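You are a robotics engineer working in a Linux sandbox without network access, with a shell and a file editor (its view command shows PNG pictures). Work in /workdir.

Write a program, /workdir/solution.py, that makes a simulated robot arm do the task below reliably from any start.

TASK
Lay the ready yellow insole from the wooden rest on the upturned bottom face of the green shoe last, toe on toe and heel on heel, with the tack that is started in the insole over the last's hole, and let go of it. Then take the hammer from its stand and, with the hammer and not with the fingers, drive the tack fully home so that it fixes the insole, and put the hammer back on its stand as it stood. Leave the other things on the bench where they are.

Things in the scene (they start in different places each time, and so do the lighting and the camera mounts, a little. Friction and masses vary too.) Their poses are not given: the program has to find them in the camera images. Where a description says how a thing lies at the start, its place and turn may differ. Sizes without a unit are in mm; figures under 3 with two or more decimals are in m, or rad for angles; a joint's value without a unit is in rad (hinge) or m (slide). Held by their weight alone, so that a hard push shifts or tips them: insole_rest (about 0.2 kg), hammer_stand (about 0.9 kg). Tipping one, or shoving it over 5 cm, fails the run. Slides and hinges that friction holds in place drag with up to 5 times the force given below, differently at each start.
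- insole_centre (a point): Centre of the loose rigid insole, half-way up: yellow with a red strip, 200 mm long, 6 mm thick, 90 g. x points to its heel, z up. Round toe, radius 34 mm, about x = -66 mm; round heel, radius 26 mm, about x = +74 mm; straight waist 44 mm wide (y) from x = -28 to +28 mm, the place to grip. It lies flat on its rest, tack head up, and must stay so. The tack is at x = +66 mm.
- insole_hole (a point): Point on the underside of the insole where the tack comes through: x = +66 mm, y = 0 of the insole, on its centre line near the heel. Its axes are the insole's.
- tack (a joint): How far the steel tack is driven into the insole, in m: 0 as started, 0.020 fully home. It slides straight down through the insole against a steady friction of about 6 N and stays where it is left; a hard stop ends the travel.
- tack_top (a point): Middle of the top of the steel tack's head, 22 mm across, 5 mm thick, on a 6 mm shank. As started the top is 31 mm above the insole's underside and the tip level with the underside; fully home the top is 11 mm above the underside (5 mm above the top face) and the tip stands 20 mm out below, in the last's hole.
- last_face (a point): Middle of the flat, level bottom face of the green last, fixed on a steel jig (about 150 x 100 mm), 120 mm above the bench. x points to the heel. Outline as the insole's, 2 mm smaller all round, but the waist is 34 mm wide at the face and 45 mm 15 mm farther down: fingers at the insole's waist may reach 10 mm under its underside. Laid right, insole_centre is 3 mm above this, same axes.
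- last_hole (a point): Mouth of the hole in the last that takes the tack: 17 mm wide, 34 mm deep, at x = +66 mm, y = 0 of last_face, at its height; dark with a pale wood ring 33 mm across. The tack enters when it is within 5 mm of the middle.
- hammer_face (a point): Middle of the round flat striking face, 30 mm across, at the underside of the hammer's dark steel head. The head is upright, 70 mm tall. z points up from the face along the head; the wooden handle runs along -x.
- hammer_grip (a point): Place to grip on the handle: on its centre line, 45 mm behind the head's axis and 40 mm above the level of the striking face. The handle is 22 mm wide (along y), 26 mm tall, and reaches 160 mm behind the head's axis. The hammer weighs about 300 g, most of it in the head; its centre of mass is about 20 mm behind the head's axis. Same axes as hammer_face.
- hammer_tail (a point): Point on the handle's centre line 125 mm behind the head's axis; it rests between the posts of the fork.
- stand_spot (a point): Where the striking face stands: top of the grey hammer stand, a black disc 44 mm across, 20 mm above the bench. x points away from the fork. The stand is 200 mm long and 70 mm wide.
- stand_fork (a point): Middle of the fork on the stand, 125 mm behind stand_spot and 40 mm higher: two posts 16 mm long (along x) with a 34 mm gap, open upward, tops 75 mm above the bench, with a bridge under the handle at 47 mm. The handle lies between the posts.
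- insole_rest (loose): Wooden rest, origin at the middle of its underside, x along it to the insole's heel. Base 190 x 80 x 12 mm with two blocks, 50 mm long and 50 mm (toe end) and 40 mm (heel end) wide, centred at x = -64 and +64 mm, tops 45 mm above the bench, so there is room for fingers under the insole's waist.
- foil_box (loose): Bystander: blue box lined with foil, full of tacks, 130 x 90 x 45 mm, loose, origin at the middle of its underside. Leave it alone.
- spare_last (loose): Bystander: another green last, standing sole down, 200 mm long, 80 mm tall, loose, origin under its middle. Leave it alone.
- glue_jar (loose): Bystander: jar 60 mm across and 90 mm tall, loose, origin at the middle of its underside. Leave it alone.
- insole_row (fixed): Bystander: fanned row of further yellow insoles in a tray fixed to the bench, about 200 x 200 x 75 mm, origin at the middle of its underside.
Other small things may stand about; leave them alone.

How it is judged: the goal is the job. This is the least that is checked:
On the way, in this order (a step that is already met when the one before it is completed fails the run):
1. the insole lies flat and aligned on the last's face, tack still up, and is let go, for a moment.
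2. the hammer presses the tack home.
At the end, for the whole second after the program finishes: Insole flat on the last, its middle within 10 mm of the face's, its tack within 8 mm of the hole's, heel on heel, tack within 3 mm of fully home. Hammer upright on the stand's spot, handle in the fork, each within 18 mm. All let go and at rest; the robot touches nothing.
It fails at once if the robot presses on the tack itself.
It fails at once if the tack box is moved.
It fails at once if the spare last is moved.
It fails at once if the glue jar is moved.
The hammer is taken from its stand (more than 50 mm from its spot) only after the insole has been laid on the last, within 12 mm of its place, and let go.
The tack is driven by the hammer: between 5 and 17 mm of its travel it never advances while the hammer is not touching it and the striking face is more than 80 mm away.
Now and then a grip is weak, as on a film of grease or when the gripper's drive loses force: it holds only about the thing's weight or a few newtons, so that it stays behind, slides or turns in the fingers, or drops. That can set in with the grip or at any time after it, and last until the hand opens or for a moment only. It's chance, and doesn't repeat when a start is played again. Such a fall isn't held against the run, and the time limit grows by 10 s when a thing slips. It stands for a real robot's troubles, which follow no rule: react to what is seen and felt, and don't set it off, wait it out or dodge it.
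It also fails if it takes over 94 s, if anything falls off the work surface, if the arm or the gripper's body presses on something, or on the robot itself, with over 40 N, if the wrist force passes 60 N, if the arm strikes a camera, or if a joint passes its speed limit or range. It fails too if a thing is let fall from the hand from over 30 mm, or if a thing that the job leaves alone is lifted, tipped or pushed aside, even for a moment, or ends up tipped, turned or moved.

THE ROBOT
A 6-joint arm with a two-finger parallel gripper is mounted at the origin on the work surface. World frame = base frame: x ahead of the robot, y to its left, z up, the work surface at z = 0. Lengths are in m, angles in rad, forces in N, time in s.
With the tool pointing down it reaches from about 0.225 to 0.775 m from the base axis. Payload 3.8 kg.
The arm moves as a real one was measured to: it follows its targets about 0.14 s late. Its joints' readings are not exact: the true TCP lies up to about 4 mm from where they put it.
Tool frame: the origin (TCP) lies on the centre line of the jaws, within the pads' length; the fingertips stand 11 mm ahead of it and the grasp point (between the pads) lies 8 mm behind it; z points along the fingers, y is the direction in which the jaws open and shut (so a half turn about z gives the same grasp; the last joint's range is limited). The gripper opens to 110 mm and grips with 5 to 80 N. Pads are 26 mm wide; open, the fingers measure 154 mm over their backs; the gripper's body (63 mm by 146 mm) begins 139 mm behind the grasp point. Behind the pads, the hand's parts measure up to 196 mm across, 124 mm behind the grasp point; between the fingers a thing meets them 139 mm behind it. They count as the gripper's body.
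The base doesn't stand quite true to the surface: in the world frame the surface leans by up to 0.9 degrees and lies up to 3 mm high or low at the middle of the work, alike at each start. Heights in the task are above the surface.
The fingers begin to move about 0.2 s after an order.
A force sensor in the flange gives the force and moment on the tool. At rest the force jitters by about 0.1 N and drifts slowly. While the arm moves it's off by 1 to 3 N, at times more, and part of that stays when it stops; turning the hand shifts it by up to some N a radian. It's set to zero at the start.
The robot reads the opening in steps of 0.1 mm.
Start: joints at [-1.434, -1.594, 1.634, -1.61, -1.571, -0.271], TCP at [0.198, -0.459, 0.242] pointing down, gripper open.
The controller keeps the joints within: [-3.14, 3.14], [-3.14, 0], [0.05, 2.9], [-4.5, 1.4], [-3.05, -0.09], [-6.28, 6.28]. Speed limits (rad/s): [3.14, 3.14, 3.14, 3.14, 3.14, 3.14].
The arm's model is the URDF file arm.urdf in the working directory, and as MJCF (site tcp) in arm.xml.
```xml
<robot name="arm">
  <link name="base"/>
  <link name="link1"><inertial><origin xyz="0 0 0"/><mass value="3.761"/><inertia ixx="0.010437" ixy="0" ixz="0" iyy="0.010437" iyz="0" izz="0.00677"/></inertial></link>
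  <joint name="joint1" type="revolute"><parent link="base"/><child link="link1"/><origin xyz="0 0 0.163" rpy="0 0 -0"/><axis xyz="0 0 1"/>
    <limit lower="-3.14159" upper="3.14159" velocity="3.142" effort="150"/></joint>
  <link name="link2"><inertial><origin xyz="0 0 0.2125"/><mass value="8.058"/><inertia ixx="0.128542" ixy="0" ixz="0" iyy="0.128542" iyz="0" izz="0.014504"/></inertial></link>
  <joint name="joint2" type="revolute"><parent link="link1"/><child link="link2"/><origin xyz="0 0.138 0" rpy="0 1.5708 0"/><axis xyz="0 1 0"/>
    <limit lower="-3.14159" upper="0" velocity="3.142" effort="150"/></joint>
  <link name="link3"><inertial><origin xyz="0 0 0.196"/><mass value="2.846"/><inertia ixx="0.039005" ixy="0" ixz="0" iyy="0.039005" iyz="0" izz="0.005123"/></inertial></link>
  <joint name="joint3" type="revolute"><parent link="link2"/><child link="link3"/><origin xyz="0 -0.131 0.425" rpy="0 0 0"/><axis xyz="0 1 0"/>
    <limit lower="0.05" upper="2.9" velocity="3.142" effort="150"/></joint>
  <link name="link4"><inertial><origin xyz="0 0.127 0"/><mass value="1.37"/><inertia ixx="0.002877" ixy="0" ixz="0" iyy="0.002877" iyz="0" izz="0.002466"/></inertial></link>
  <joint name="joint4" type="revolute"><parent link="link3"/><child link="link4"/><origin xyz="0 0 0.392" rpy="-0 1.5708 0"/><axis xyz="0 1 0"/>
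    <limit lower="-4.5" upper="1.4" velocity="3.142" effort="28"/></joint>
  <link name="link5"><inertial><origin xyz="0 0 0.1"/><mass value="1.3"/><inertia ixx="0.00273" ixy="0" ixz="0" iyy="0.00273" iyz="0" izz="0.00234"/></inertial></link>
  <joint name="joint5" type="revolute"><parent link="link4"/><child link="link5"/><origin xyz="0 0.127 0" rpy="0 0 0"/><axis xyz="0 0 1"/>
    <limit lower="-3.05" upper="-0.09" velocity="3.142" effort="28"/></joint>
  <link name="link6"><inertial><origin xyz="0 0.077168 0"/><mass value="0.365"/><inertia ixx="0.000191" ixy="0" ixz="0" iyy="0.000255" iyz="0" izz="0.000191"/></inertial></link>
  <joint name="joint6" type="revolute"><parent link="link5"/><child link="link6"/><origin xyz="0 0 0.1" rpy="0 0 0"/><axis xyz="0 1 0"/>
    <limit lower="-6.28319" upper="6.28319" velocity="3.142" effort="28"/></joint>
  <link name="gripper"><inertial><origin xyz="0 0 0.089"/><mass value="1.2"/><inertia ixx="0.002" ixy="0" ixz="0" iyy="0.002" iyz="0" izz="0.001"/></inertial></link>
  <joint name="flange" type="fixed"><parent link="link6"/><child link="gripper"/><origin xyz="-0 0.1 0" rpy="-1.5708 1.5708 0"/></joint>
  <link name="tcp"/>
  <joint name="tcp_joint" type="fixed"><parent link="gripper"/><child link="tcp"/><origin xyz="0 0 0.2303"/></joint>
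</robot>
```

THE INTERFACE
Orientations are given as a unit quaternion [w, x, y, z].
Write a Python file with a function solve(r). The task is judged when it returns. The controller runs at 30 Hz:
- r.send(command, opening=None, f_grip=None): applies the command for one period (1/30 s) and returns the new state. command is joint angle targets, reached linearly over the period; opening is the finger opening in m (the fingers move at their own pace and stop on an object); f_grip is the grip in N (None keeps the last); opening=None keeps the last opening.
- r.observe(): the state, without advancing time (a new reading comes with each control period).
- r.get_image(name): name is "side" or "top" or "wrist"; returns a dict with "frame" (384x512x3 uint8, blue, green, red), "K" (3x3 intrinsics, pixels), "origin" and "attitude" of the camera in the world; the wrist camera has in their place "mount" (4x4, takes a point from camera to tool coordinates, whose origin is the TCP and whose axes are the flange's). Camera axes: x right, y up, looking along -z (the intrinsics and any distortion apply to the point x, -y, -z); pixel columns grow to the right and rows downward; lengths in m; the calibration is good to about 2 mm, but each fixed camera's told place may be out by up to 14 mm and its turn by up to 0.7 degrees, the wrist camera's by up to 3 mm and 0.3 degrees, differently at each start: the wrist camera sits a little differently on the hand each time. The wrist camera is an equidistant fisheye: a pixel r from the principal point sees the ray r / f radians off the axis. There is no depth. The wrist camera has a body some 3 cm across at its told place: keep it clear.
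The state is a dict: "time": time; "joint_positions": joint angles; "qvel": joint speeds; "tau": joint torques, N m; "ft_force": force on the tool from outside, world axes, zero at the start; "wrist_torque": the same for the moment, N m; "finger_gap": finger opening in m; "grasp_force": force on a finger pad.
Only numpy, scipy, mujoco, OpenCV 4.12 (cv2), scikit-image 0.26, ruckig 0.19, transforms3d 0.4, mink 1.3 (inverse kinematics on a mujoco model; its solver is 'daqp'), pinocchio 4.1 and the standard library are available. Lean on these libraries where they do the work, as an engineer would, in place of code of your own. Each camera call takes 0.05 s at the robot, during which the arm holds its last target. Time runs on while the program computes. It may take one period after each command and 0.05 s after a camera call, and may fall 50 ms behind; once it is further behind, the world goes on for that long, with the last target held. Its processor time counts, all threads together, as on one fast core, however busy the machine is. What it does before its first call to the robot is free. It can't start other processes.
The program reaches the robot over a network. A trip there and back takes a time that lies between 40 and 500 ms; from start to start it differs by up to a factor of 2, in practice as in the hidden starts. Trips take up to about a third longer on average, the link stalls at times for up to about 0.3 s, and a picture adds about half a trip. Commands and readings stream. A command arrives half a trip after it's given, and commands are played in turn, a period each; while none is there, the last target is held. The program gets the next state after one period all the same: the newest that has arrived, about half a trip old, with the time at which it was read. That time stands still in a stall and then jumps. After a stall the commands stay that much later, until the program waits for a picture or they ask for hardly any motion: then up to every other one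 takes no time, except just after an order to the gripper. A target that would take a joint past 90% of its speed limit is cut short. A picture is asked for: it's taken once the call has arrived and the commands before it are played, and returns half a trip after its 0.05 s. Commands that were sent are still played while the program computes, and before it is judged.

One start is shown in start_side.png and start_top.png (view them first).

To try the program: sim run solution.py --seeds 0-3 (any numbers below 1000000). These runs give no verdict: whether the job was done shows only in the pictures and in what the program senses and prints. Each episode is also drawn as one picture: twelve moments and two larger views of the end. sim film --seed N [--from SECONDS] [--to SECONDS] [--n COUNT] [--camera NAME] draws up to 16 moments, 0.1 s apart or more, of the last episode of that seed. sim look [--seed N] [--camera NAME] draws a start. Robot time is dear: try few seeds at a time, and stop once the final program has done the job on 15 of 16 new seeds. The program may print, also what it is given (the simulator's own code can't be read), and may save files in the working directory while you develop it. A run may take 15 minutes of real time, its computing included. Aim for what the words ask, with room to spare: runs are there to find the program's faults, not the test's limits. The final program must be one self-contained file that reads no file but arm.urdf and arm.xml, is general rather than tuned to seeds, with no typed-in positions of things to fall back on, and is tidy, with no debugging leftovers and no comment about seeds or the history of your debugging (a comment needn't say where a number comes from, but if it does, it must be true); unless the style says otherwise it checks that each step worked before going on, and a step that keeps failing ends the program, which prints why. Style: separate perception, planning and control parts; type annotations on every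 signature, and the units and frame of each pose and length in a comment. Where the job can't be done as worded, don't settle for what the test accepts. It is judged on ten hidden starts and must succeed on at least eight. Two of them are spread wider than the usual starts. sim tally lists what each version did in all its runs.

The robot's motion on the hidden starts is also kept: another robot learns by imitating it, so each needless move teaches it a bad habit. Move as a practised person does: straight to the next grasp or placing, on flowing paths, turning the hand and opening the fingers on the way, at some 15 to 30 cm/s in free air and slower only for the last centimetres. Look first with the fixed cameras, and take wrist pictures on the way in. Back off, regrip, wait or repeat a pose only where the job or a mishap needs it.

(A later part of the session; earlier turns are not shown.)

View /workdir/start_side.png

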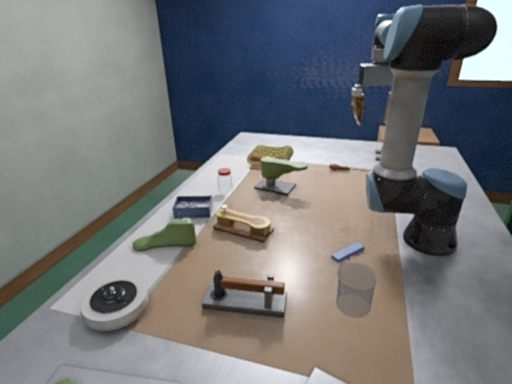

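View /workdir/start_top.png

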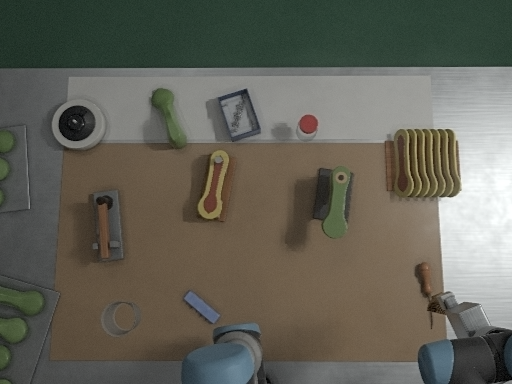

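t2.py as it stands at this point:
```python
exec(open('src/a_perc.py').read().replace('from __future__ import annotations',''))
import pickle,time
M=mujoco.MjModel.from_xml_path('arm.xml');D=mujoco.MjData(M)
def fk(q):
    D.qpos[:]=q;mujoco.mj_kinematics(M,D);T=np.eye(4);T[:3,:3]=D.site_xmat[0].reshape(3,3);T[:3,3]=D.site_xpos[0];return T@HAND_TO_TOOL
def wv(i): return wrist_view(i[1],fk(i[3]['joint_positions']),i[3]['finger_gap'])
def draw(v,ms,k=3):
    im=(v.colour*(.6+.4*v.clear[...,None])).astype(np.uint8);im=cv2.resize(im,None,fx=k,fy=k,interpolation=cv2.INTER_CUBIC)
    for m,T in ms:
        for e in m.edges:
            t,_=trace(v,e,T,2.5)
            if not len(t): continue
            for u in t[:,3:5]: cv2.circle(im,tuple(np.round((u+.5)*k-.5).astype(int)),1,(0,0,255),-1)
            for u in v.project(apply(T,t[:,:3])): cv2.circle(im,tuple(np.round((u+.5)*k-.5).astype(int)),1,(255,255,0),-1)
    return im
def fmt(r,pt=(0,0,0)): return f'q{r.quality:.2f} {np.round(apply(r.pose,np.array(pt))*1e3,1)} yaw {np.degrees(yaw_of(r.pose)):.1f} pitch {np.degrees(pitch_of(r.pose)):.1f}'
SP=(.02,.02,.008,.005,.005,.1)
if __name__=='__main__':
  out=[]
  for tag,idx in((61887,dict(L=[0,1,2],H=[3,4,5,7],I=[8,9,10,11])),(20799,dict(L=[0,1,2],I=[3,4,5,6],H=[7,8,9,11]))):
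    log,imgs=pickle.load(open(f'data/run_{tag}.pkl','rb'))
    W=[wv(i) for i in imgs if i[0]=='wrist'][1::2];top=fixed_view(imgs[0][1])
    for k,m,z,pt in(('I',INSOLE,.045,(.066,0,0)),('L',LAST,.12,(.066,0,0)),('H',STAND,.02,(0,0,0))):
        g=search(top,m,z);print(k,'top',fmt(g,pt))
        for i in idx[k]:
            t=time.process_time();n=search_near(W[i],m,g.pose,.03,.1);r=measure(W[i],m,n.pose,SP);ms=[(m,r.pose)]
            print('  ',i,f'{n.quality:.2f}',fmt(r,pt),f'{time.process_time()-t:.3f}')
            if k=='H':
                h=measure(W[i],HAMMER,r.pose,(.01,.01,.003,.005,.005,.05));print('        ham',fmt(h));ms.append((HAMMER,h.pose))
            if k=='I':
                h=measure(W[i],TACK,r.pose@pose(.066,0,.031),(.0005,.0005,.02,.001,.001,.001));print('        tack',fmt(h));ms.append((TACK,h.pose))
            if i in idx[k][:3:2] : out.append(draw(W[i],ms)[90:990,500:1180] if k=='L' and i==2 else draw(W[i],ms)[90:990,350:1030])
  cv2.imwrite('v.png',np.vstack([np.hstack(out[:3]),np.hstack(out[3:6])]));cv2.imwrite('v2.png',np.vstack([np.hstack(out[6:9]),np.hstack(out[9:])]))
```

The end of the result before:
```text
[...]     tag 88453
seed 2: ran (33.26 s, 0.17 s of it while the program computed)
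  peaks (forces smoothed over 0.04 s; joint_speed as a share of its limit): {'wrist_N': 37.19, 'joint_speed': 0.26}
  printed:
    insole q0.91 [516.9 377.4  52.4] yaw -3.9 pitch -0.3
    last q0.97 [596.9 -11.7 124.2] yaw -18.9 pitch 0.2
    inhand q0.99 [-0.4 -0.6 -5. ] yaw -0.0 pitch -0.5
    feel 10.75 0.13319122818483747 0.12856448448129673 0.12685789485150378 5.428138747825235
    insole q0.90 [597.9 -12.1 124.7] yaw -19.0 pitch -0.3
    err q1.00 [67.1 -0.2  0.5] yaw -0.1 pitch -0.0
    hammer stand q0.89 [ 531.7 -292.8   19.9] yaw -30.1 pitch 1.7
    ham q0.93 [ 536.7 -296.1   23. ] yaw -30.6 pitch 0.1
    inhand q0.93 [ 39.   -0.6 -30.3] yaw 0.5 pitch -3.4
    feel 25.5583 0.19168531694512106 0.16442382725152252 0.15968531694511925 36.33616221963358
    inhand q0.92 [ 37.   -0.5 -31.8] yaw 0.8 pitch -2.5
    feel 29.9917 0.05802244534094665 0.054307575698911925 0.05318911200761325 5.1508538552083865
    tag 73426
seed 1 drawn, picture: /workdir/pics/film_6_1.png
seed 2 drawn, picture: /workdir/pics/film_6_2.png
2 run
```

```bash
cd /workdir; python -c "import matplotlib; print(matplotlib.__version__)"; cat > an.py <<'E'
__name__='x';exec(open('t2.py').read())
import sys
def load(tag): return pickle.load(open(f'data/run_{tag}.pkl','rb'))
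def plot(tag,t0=0,t1=99,fn='v.png'):
    log,imgs=load(tag);L=[l for l in log if t0<=l[3]['time']<=t1]
    t=np.array([l[3]['time'] for l in L]);W=1900
    zc=np.array([fk(l[0])[2,3] for l in L])*1e3;z=np.array([fk(l[3]['joint_positions'])[2,3] for l in L])*1e3
    F=np.array([l[3]['ft_force'] for l in L]);Tq=np.array([l[3]['wrist_torque'] for l in L])
    P=[('z',[zc,z]),('F',F.T),('Tq',Tq.T),('gap,gf',[np.array([l[3]['finger_gap']*1e3 for l in L]),np.array([l[3]['grasp_force'] for l in L])])]
    out=[]
    for n,ys in P:
        im=np.full((280,W,3),255,np.uint8);lo,hi=np.min(ys),np.max(ys)+1e-6
        for s in np.arange(np.ceil(t[0]),t[-1]):
            x=int((s-t[0])/(t[-1]-t[0])*W);cv2.line(im,(x,0),(x,280),(220,220,220));cv2.putText(im,'%d'%s,(x,275),0,.4,(0,0,0))
        for v in np.linspace(lo,hi,6):
            y=int(260-(v-lo)/(hi-lo)*245);cv2.line(im,(0,y),(W,y),(220,220,220));cv2.putText(im,'%.1f'%v,(0,y),0,.45,(0,0,0))
        for y,c in zip(ys,[(0,0,255),(0,160,0),(255,0,0)]):
            cv2.polylines(im,[np.c_[(t-t[0])/(t[-1]-t[0])*W,260-(y-lo)/(hi-lo)*245].astype(np.int32)],False,c,1,cv2.LINE_AA)
        cv2.putText(im,n,(60,15),0,.6,(0,0,0));out.append(im)
    cv2.imwrite(fn,np.vstack(out))
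def sheet(tag,fn='v2.png',names=('wrist','side','top')):
    w=[cv2.putText(i[1]['frame'].copy(),'%.1f'%i[3]['time'],(5,20),0,.6,(0,255,255),2) for i in load(tag)[1] if i[0] in names][1:]
    w+=[w[0]*0]*(-len(w)%4);cv2.imwrite(fn,np.vstack([np.hstack(w[i:i+4]) for i in range(0,len(w),4)]))
def dump(tag,t0,t1,k=1):
    for l in load(tag)[0][::k]:
        s=l[3]
        if t0<=s['time']<=t1: print('%.2f cmd %.2f z %.2f'%(s['time'],fk(l[0])[2,3]*1e3,fk(s['joint_positions'])[2,3]*1e3),s['ft_force'].round(1),s['wrist_torque'].round(2),'gap %.1f gf %.1f'%(s['finger_gap']*1e3,s['grasp_force']),l[1])
E
python -c "
exec(open('an.py').read());plot(88453);sheet(88453);plot(73426,fn='v3.png');sheet(73426,'v4.png');dump(88453,4,7,2);dump(73426,24.9,26.3);dump(73426,10.1,11.6)"
```

View /workdir/v.png

View /workdir/v2.png

View /workdir/v3.png

View /workdir/v4.png

```text
4.03 cmd 51.82 z 53.13 [ 2.5  5.7 -0.4] [ 0.03 -0.02 -0.11] gap 72.0 gf 0.0 0.0
4.11 cmd 51.82 z 52.23 [ 3.3  6.3 -0.3] [ 0.02 -0.03 -0.12] gap 72.0 gf 0.0 0.0
4.18 cmd 51.82 z 51.92 [ 2.8  5.9 -0. ] [ 0.03 -0.02 -0.11] gap 72.0 gf 0.0 0.0
4.24 cmd 51.82 z 51.87 [2.8 6.3 0.1] [ 0.03 -0.02 -0.1 ] gap 72.0 gf 0.0 0.0
4.31 cmd 51.82 z 51.81 [2.7 5.8 0. ] [ 0.03 -0.02 -0.11] gap 70.4 gf 0.0 0.0
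4.37 cmd 51.82 z 51.85 [2.6 5.8 0.1] [ 0.03 -0.01 -0.11] gap 55.1 gf 0.0 0.0
4.44 cmd 51.82 z 51.84 [2.7 5.7 0.1] [ 0.04 -0.01 -0.11] gap 41.3 gf 30.0 0.0
4.52 cmd 51.84 z 51.83 [ 2.8  5.9 -0.1] [ 0.06 -0.02 -0.11] gap 41.3 gf 30.0 0.0
4.58 cmd 52.48 z 51.80 [3.  5.9 0. ] [ 0.05 -0.02 -0.1 ] gap 41.3 gf 30.0 0.0
4.64 cmd 54.90 z 51.83 [ 2.7  5.8 -0.1] [ 0.02 -0.06 -0.11] gap 41.3 gf 30.0 0.0
4.71 cmd 60.16 z 51.93 [ 2.7  5.4 -1.7] [ 0.04 -0.01 -0.11] gap 41.3 gf 30.0 0.0
4.77 cmd 68.52 z 52.60 [ 2.8  6.4 -1.8] [ 0.03 -0.02 -0.11] gap 41.3 gf 30.0 0.0
4.85 cmd 79.99 z 55.73 [ 3.4  5.7 -2. ] [ 0.04 -0.01 -0.11] gap 41.3 gf 30.0 0.0
4.91 cmd 94.55 z 60.24 [ 2.5  5.6 -2.8] [ 0.04 -0.02 -0.1 ] gap 41.3 gf 30.0 0.0
4.97 cmd 111.59 z 68.00 [ 2.7  5.3 -2.3] [ 0.03 -0.02 -0.11] gap 41.3 gf 30.0 0.0
5.03 cmd 129.51 z 77.33 [ 2.6  5.6 -2. ] [ 0.04 -0.02 -0.12] gap 41.3 gf 30.0 0.0
5.12 cmd 144.76 z 94.51 [ 3.1  5.5 -2. ] [-0.02 -0.03 -0.11] gap 41.3 gf 30.0 0.0
5.17 cmd 153.53 z 108.57 [ 2.7  3.9 -1.8] [-0.2  -0.05 -0.11] gap 41.3 gf 30.0 0.0
5.25 cmd 156.35 z 127.18 [ 2.8  4.2 -1.6] [-0.33 -0.07 -0.11] gap 41.3 gf 30.0 0.0
5.32 cmd 156.88 z 140.91 [2.7 4.  1.4] [-0.26 -0.06 -0.11] gap 41.3 gf 30.0 0.0
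5.38 cmd 157.39 z 149.66 [ 2.5  4.5 -0.3] [-0.11 -0.02 -0.11] gap 41.3 gf 30.0 0.0
5.44 cmd 157.91 z 153.64 [ 3.3  5.4 -0.1] [-0.04 -0.02 -0.1 ] gap 41.3 gf 30.0 0.0
5.51 cmd 158.42 z 155.79 [ 3.1  6.  -0.6] [ 0.01 -0.02 -0.11] gap 41.3 gf 30.0 0.0
5.57 cmd 158.94 z 156.82 [ 4.4  6.8 -0.1] [ 0.04 -0.01 -0.12] gap 41.3 gf 30.0 0.0
5.65 cmd 159.45 z 157.74 [ 3.3  6.8 -2.3] [ 0.03 -0.02 -0.12] gap 41.3 gf 30.0 0.0
5.71 cmd 159.97 z 158.24 [ 2.5  6.3 -2.5] [ 0.03 -0.02 -0.12] gap 41.3 gf 30.0 0.0
5.78 cmd 160.49 z 158.76 [ 2.4  7.6 -1.4] [ 0.04 -0.02 -0.12] gap 41.3 gf 30.0 0.0
5.84 cmd 161.00 z 159.30 [ 3.   6.9 -0.9] [ 0.04 -0.01 -0.12] gap 41.3 gf 30.0 0.0
5.92 cmd 161.52 z 159.89 [ 1.8  7.5 -1.6] [ 0.05 -0.01 -0.13] gap 41.3 gf 30.0 0.0
5.97 cmd 162.03 z 160.34 [ 1.1  7.1 -1.4] [ 0.04 -0.01 -0.12] gap 41.3 gf 30.0 0.0
6.04 cmd 162.55 z 160.82 [ 2.9  7.  -0.7] [ 0.05 -0.02 -0.14] gap 41.3 gf 30.0 0.0
6.12 cmd 163.06 z 161.40 [ 2.5  8.2 -1.1] [ 0.05 -0.01 -0.13] gap 41.3 gf 30.0 0.0
6.17 cmd 163.56 z 161.82 [ 2.6  7.2 -1. ] [ 0.05 -0.02 -0.14] gap 41.3 gf 30.0 0.0
6.25 cmd 164.00 z 162.43 [ 2.2  9.1 -0.4] [ 0.06 -0.01 -0.14] gap 41.3 gf 30.0 0.0
6.32 cmd 164.37 z 162.95 [ 1.8  8.8 -1.7] [ 0.1  -0.01 -0.15] gap 41.3 gf 30.0 0.0
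6.38 cmd 164.65 z 163.42 [ 1.5  9.4 -1.2] [ 0.16  0.01 -0.14] gap 41.3 gf 30.0 0.0
6.44 cmd 164.84 z 163.81 [ 2.6  9.9 -1. ] [ 0.22  0.02 -0.15] gap 41.3 gf 30.0 0.0
6.51 cmd 164.95 z 164.20 [ 2.5  9.4 -1. ] [ 0.24  0.01 -0.14] gap 41.3 gf 30.0 0.0
6.58 cmd 164.99 z 164.52 [ 1.5  9.8 -0.7] [ 0.25  0.02 -0.14] gap 41.3 gf 30.0 0.0
6.64 cmd 165.00 z 164.69 [ 1.8  9.9 -0.9] [ 0.24  0.02 -0.15] gap 41.3 gf 30.0 0.0
6.71 cmd 165.00 z 164.82 [ 0.9  9.4 -0.4] [ 0.21  0.01 -0.14] gap 41.3 gf 30.0 0.0
6.78 cmd 165.00 z 164.90 [ 1.7  9.3 -1.2] [ 0.14  0.   -0.15] gap 41.3 gf 30.0 0.0
24.93 cmd 162.85 z 165.99 [-4.2  2.7 21.1] [ 0.28  0.97 -0.  ] gap 19.6 gf 80.0 0.0
24.97 cmd 162.69 z 165.91 [-4.5  2.9 22.2] [0.28 1.02 0.01] gap 19.6 gf 80.0 0.0
24.98 cmd 162.52 z 165.90 [-4.4  2.6 22.8] [ 0.29  1.04 -0.  ] gap 19.6 gf 80.0 0.0
25.03 cmd 162.35 z 165.80 [-4.8  2.7 24.3] [ 0.3   1.13 -0.01] gap 19.6 gf 80.0 0.0
25.05 cmd 162.19 z 165.80 [-4.8  2.5 23.6] [ 0.3   1.12 -0.  ] gap 19.6 gf 80.0 0.0
25.06 cmd 162.02 z 165.73 [-4.8  2.7 24.1] [ 0.3   1.13 -0.  ] gap 19.6 gf 80.0 0.0
25.06 cmd 161.85 z 165.73 [-4.8  2.7 24.1] [ 0.3   1.13 -0.  ] gap 19.6 gf 80.0 0.0
25.06 cmd 161.69 z 165.73 [-4.8  2.7 24.1] [ 0.3   1.13 -0.  ] gap 19.6 gf 80.0 0.0
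25.19 cmd 161.52 z 165.39 [-5.9  3.3 27.7] [0.38 1.43 0.01] gap 19.6 gf 80.0 0.0
25.23 cmd 161.35 z 165.30 [-6.6  3.6 29.6] [ 0.45  1.7  -0.  ] gap 19.6 gf 80.0 0.0
25.27 cmd 161.19 z 165.30 [-6.9  3.7 30.4] [ 0.46  1.81 -0.01] gap 19.6 gf 80.0 0.0
25.29 cmd 161.02 z 165.24 [-5.9  3.4 28.4] [0.38 1.43 0.  ] gap 19.6 gf 80.0 0.0
25.33 cmd 160.85 z 165.12 [-5.7  3.2 28.8] [0.42 1.45 0.01] gap 19.6 gf 80.0 0.0
25.36 cmd 160.69 z 165.02 [-6.3  3.5 28.9] [0.42 1.47 0.01] gap 19.6 gf 80.0 0.0
25.40 cmd 160.52 z 164.89 [-6.4  3.6 30.6] [0.43 1.53 0.  ] gap 19.6 gf 80.0 0.0
25.43 cmd 160.35 z 164.86 [-6.7  3.4 31.3] [ 0.43  1.56 -0.  ] gap 19.6 gf 80.0 0.0
25.46 cmd 160.19 z 164.76 [-6.5  3.5 30.9] [0.44 1.51 0.01] gap 19.6 gf 80.0 0.0
25.49 cmd 160.02 z 164.64 [-6.9  3.3 31.7] [0.45 1.56 0.01] gap 19.6 gf 80.0 0.0
25.53 cmd 159.85 z 164.54 [-6.9  3.4 32.9] [0.46 1.6  0.  ] gap 19.6 gf 80.0 0.0
25.56 cmd 159.69 z 164.42 [-7.   3.1 33.3] [0.46 1.61 0.  ] gap 19.6 gf 80.0 0.0
25.59 cmd 159.71 z 164.32 [-7.4  3.5 33.7] [0.46 1.63 0.01] gap 19.6 gf 80.0 0.0
25.63 cmd 159.88 z 164.22 [-7.1  3.5 34.5] [0.46 1.65 0.01] gap 19.6 gf 80.0 0.0
25.66 cmd 160.35 z 164.15 [-7.5  3.6 36.2] [0.47 1.71 0.01] gap 19.6 gf 80.0 0.0
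25.69 cmd 161.27 z 164.03 [-7.6  3.5 36.3] [0.48 1.73 0.  ] gap 19.6 gf 80.0 0.0
25.73 cmd 162.77 z 163.93 [-7.7  4.  35.9] [0.48 1.72 0.01] gap 19.6 gf 80.0 0.0
25.77 cmd 165.01 z 163.81 [-7.5  3.8 36.5] [0.49 1.74 0.  ] gap 19.6 gf 80.0 0.0
25.80 cmd 168.02 z 163.71 [-7.6  3.8 37.3] [0.48 1.74 0.  ] gap 19.6 gf 80.0 0.0
25.82 cmd 171.80 z 163.71 [-7.7  3.7 36.3] [0.46 1.66 0.01] gap 19.6 gf 80.0 0.0
25.87 cmd 176.31 z 163.88 [-4.8  3.2 31.2] [0.32 1.02 0.  ] gap 19.6 gf 80.0 0.0
25.89 cmd 181.40 z 164.01 [-2.4  2.9 25.4] [0.16 0.25 0.01] gap 19.6 gf 80.0 0.0
25.93 cmd 186.79 z 164.32 [ 2.8  1.6 15.3] [-0.15 -1.22  0.02] gap 19.6 gf 80.0 0.0
25.97 cmd 192.11 z 165.02 [1.2 1.3 2.7] [-0.14 -0.54  0.  ] gap 19.6 gf 80.0 0.0
25.99 cmd 196.97 z 165.65 [ 0.4  1.5 -5. ] [0.03 0.09 0.01] gap 19.6 gf 80.0 0.0
26.02 cmd 201.10 z 167.13 [ 0.1  2.3 -5.7] [0.09 0.11 0.01] gap 19.6 gf 80.0 0.0
26.07 cmd 204.34 z 170.56 [ 0.2  2.4 -5.1] [ 0.13 -0.02  0.  ] gap 19.6 gf 80.0 0.0
26.10 cmd 206.77 z 174.35 [ 0.4  2.1 -4.4] [ 0.17 -0.06  0.  ] gap 19.6 gf 80.0 0.0
26.13 cmd 208.48 z 178.75 [ 0.2  3.5 -4.5] [ 0.22 -0.09  0.01] gap 19.6 gf 80.0 0.0
26.17 cmd 209.64 z 183.51 [ 0.8  2.8 -4.5] [ 0.27 -0.1   0.  ] gap 19.6 gf 80.0 0.0
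26.19 cmd 210.38 z 187.08 [ 0.3  3.1 -4. ] [ 0.27 -0.1   0.02] gap 19.6 gf 80.0 0.0
26.23 cmd 210.82 z 191.75 [-0.1  3.5 -3.4] [ 0.24 -0.09  0.01] gap 19.6 gf 80.0 0.0
26.26 cmd 211.11 z 195.95 [-0.1  2.6 -3.2] [ 0.19 -0.08  0.01] gap 19.6 gf 80.0 0.0
26.29 cmd 211.33 z 199.65 [-0.1  2.7 -3.4] [ 0.12 -0.05  0.01] gap 19.6 gf 80.0 0.0
10.11 cmd 130.02 z 131.37 [-0.1  1.7 -1.2] [-0.01  0.01  0.01] gap 41.3 gf 30.0 0.0
10.14 cmd 129.86 z 131.19 [ 0.1  1.8 -1.1] [ 0.   -0.    0.01] gap 41.3 gf 30.0 0.0
10.18 cmd 129.69 z 131.00 [ 0.1  2.  -0.9] [ 0.   -0.    0.01] gap 41.3 gf 30.0 0.0
10.21 cmd 129.52 z 130.82 [-0.1  1.6 -1.1] [-0.    0.    0.01] gap 41.3 gf 30.0 0.0
10.25 cmd 129.36 z 130.62 [ 0.   1.2 -1.3] [-0.01 -0.    0.01] gap 41.3 gf 30.0 0.0
10.28 cmd 129.19 z 130.51 [ 0.2  1.7 -1.4] [-0.01  0.01  0.01] gap 41.3 gf 30.0 0.0
10.32 cmd 129.02 z 130.29 [ 0.3  1.7 -1.5] [-0.   -0.    0.01] gap 41.3 gf 30.0 0.0
10.35 cmd 128.86 z 130.17 [-0.2  1.6 -1.2] [-0.01  0.    0.  ] gap 41.3 gf 30.0 0.0
10.38 cmd 128.69 z 130.01 [-0.   2.2 -0.7] [-0.   -0.    0.01] gap 41.3 gf 30.0 0.0
10.42 cmd 128.52 z 129.84 [-0.1  1.8 -0.8] [ 0. -0.  0.] gap 41.3 gf 30.0 0.0
10.45 cmd 128.36 z 129.68 [ 0.1  1.7 -1.2] [ 0.   -0.    0.01] gap 41.3 gf 30.0 0.0
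10.47 cmd 128.19 z 129.53 [ 0.1  1.4 -1.6] [-0.    0.    0.01] gap 41.3 gf 30.0 0.0
10.52 cmd 128.02 z 129.29 [ 0.2  1.6 -1.3] [ 0.   -0.    0.01] gap 41.3 gf 30.0 0.0
10.55 cmd 127.86 z 129.14 [ 0.1  1.8 -1.2] [0.   0.   0.01] gap 41.3 gf 30.0 0.0
10.57 cmd 127.69 z 129.03 [ 0.4  1.5 -1.2] [ 0.01 -0.    0.01] gap 41.3 gf 30.0 0.0
10.61 cmd 127.52 z 128.86 [ 0.1  1.3 -1.1] [ 0.   -0.    0.01] gap 41.3 gf 30.0 0.0
10.64 cmd 127.36 z 128.68 [-0.2  1.8  1.1] [0.04 0.16 0.01] gap 41.3 gf 30.0 0.0
10.68 cmd 127.19 z 128.65 [-0.   2.   2.7] [ 0.01  0.27 -0.  ] gap 41.3 gf 30.0 0.0
10.71 cmd 127.02 z 128.60 [-0.3  2.1  4. ] [ 0.01  0.37 -0.01] gap 41.3 gf 30.0 0.0
10.75 cmd 126.86 z 128.56 [-1.   2.1  5.6] [ 0.02  0.49 -0.01] gap 41.3 gf 30.0 0.0
10.78 cmd 126.88 z 128.54 [-1.2  2.3  7.3] [ 0.02  0.57 -0.01] gap 41.3 gf 30.0 0.0
10.81 cmd 127.05 z 128.47 [-1.5  2.5  8.7] [ 0.03  0.67 -0.01] gap 41.3 gf 30.0 0.0
10.84 cmd 127.43 z 128.44 [-2.   1.8 10. ] [ 0.04  0.76 -0.01] gap 41.3 gf 30.0 0.0
10.88 cmd 127.90 z 128.44 [-2.5  1.8 11.5] [ 0.05  0.86 -0.  ] gap 41.3 gf 30.0 0.0
10.91 cmd 128.31 z 128.39 [-2.4  1.7 12.9] [ 0.07  0.96 -0.01] gap 41.3 gf 30.0 0.0
10.94 cmd 128.52 z 128.38 [-2.8  2.1 14.4] [ 0.08  1.04 -0.01] gap 41.3 gf 30.0 0.0
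10.98 cmd 128.56 z 128.35 [-2.6  2.2 14.4] [ 0.09  1.05 -0.01] gap 41.3 gf 30.0 0.0
11.01 cmd 128.56 z 128.38 [-2.5  1.8 13.6] [ 0.07  0.95 -0.01] gap 41.3 gf 30.0 0.0
11.05 cmd 128.56 z 128.47 [-0.7  1.7  9.2] [-0.03  0.43 -0.01] gap 41.3 gf 30.0 0.066
11.07 cmd 128.56 z 128.51 [0.3 1.5 6.7] [-0.07  0.13 -0.  ] gap 41.3 gf 30.0 0.066
11.11 cmd 128.56 z 128.58 [1.1 1.4 4. ] [-0.12 -0.22 -0.01] gap 41.3 gf 30.0 0.066
11.15 cmd 128.56 z 128.62 [1.  1.3 1.5] [-0.1  -0.16  0.01] gap 41.3 gf 30.0 0.066
11.18 cmd 128.56 z 128.68 [0.8 1.3 1.7] [-0.09 -0.14  0.01] gap 41.3 gf 30.0 0.066
11.21 cmd 128.56 z 128.63 [0.9 1.  1.6] [-0.08 -0.12  0.01] gap 41.3 gf 30.0 0.066
11.25 cmd 128.56 z 128.71 [0.5 1.7 0.9] [-0.08 -0.11  0.01] gap 41.3 gf 30.0 0.066
11.28 cmd 128.56 z 128.68 [0.5 1.6 1.6] [-0.07 -0.11  0.01] gap 41.3 gf 30.0 0.066
11.30 cmd 128.56 z 128.64 [0.5 1.6 1.2] [-0.07 -0.11  0.02] gap 41.3 gf 30.0 0.066
11.34 cmd 128.56 z 128.61 [ 0.1  1.5 -0.2] [-0.01  0.01  0.01] gap 48.1 gf 0.0 0.066
11.38 cmd 128.59 z 128.57 [ 0.3  1.3 -0. ] [-0.01  0.    0.01] gap 58.3 gf 0.0 0.066
11.42 cmd 128.76 z 128.54 [0.5 1.6 0. ] [-0.   -0.01  0.01] gap 62.1 gf 0.0 0.066
11.44 cmd 129.23 z 128.53 [ 0.1  1.  -0. ] [-0.01 -0.    0.01] gap 63.7 gf 0.0 0.066
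11.48 cmd 130.14 z 128.55 [0.4 1.5 0.2] [-0.   -0.    0.01] gap 65.1 gf 0.0 0.066
11.50 cmd 131.65 z 128.58 [-0.   1.1  0.3] [-0.   -0.    0.01] gap 65.3 gf 0.0 0.066
11.55 cmd 133.89 z 128.61 [0.2 1.7 0.3] [-0.01 -0.01  0.01] gap 65.7 gf 0.0 0.066
11.57 cmd 136.89 z 128.68 [ 0.4  1.2 -0.1] [-0.01 -0.    0.  ] gap 65.8 gf 0.0 0.066
11.60 cmd 140.56 z 128.84 [-0.1  1.6 -0.2] [-0.01 -0.01  0.01] gap 66.0 gf 0.0 0.066
Traceback (most recent call last):
  File "<string>", line 1, in <module>
    import matplotlib; print(matplotlib.__version__)
    ^^^^^^^^^^^^^^^^^
ModuleNotFoundError: No module named 'matplotlib'
```

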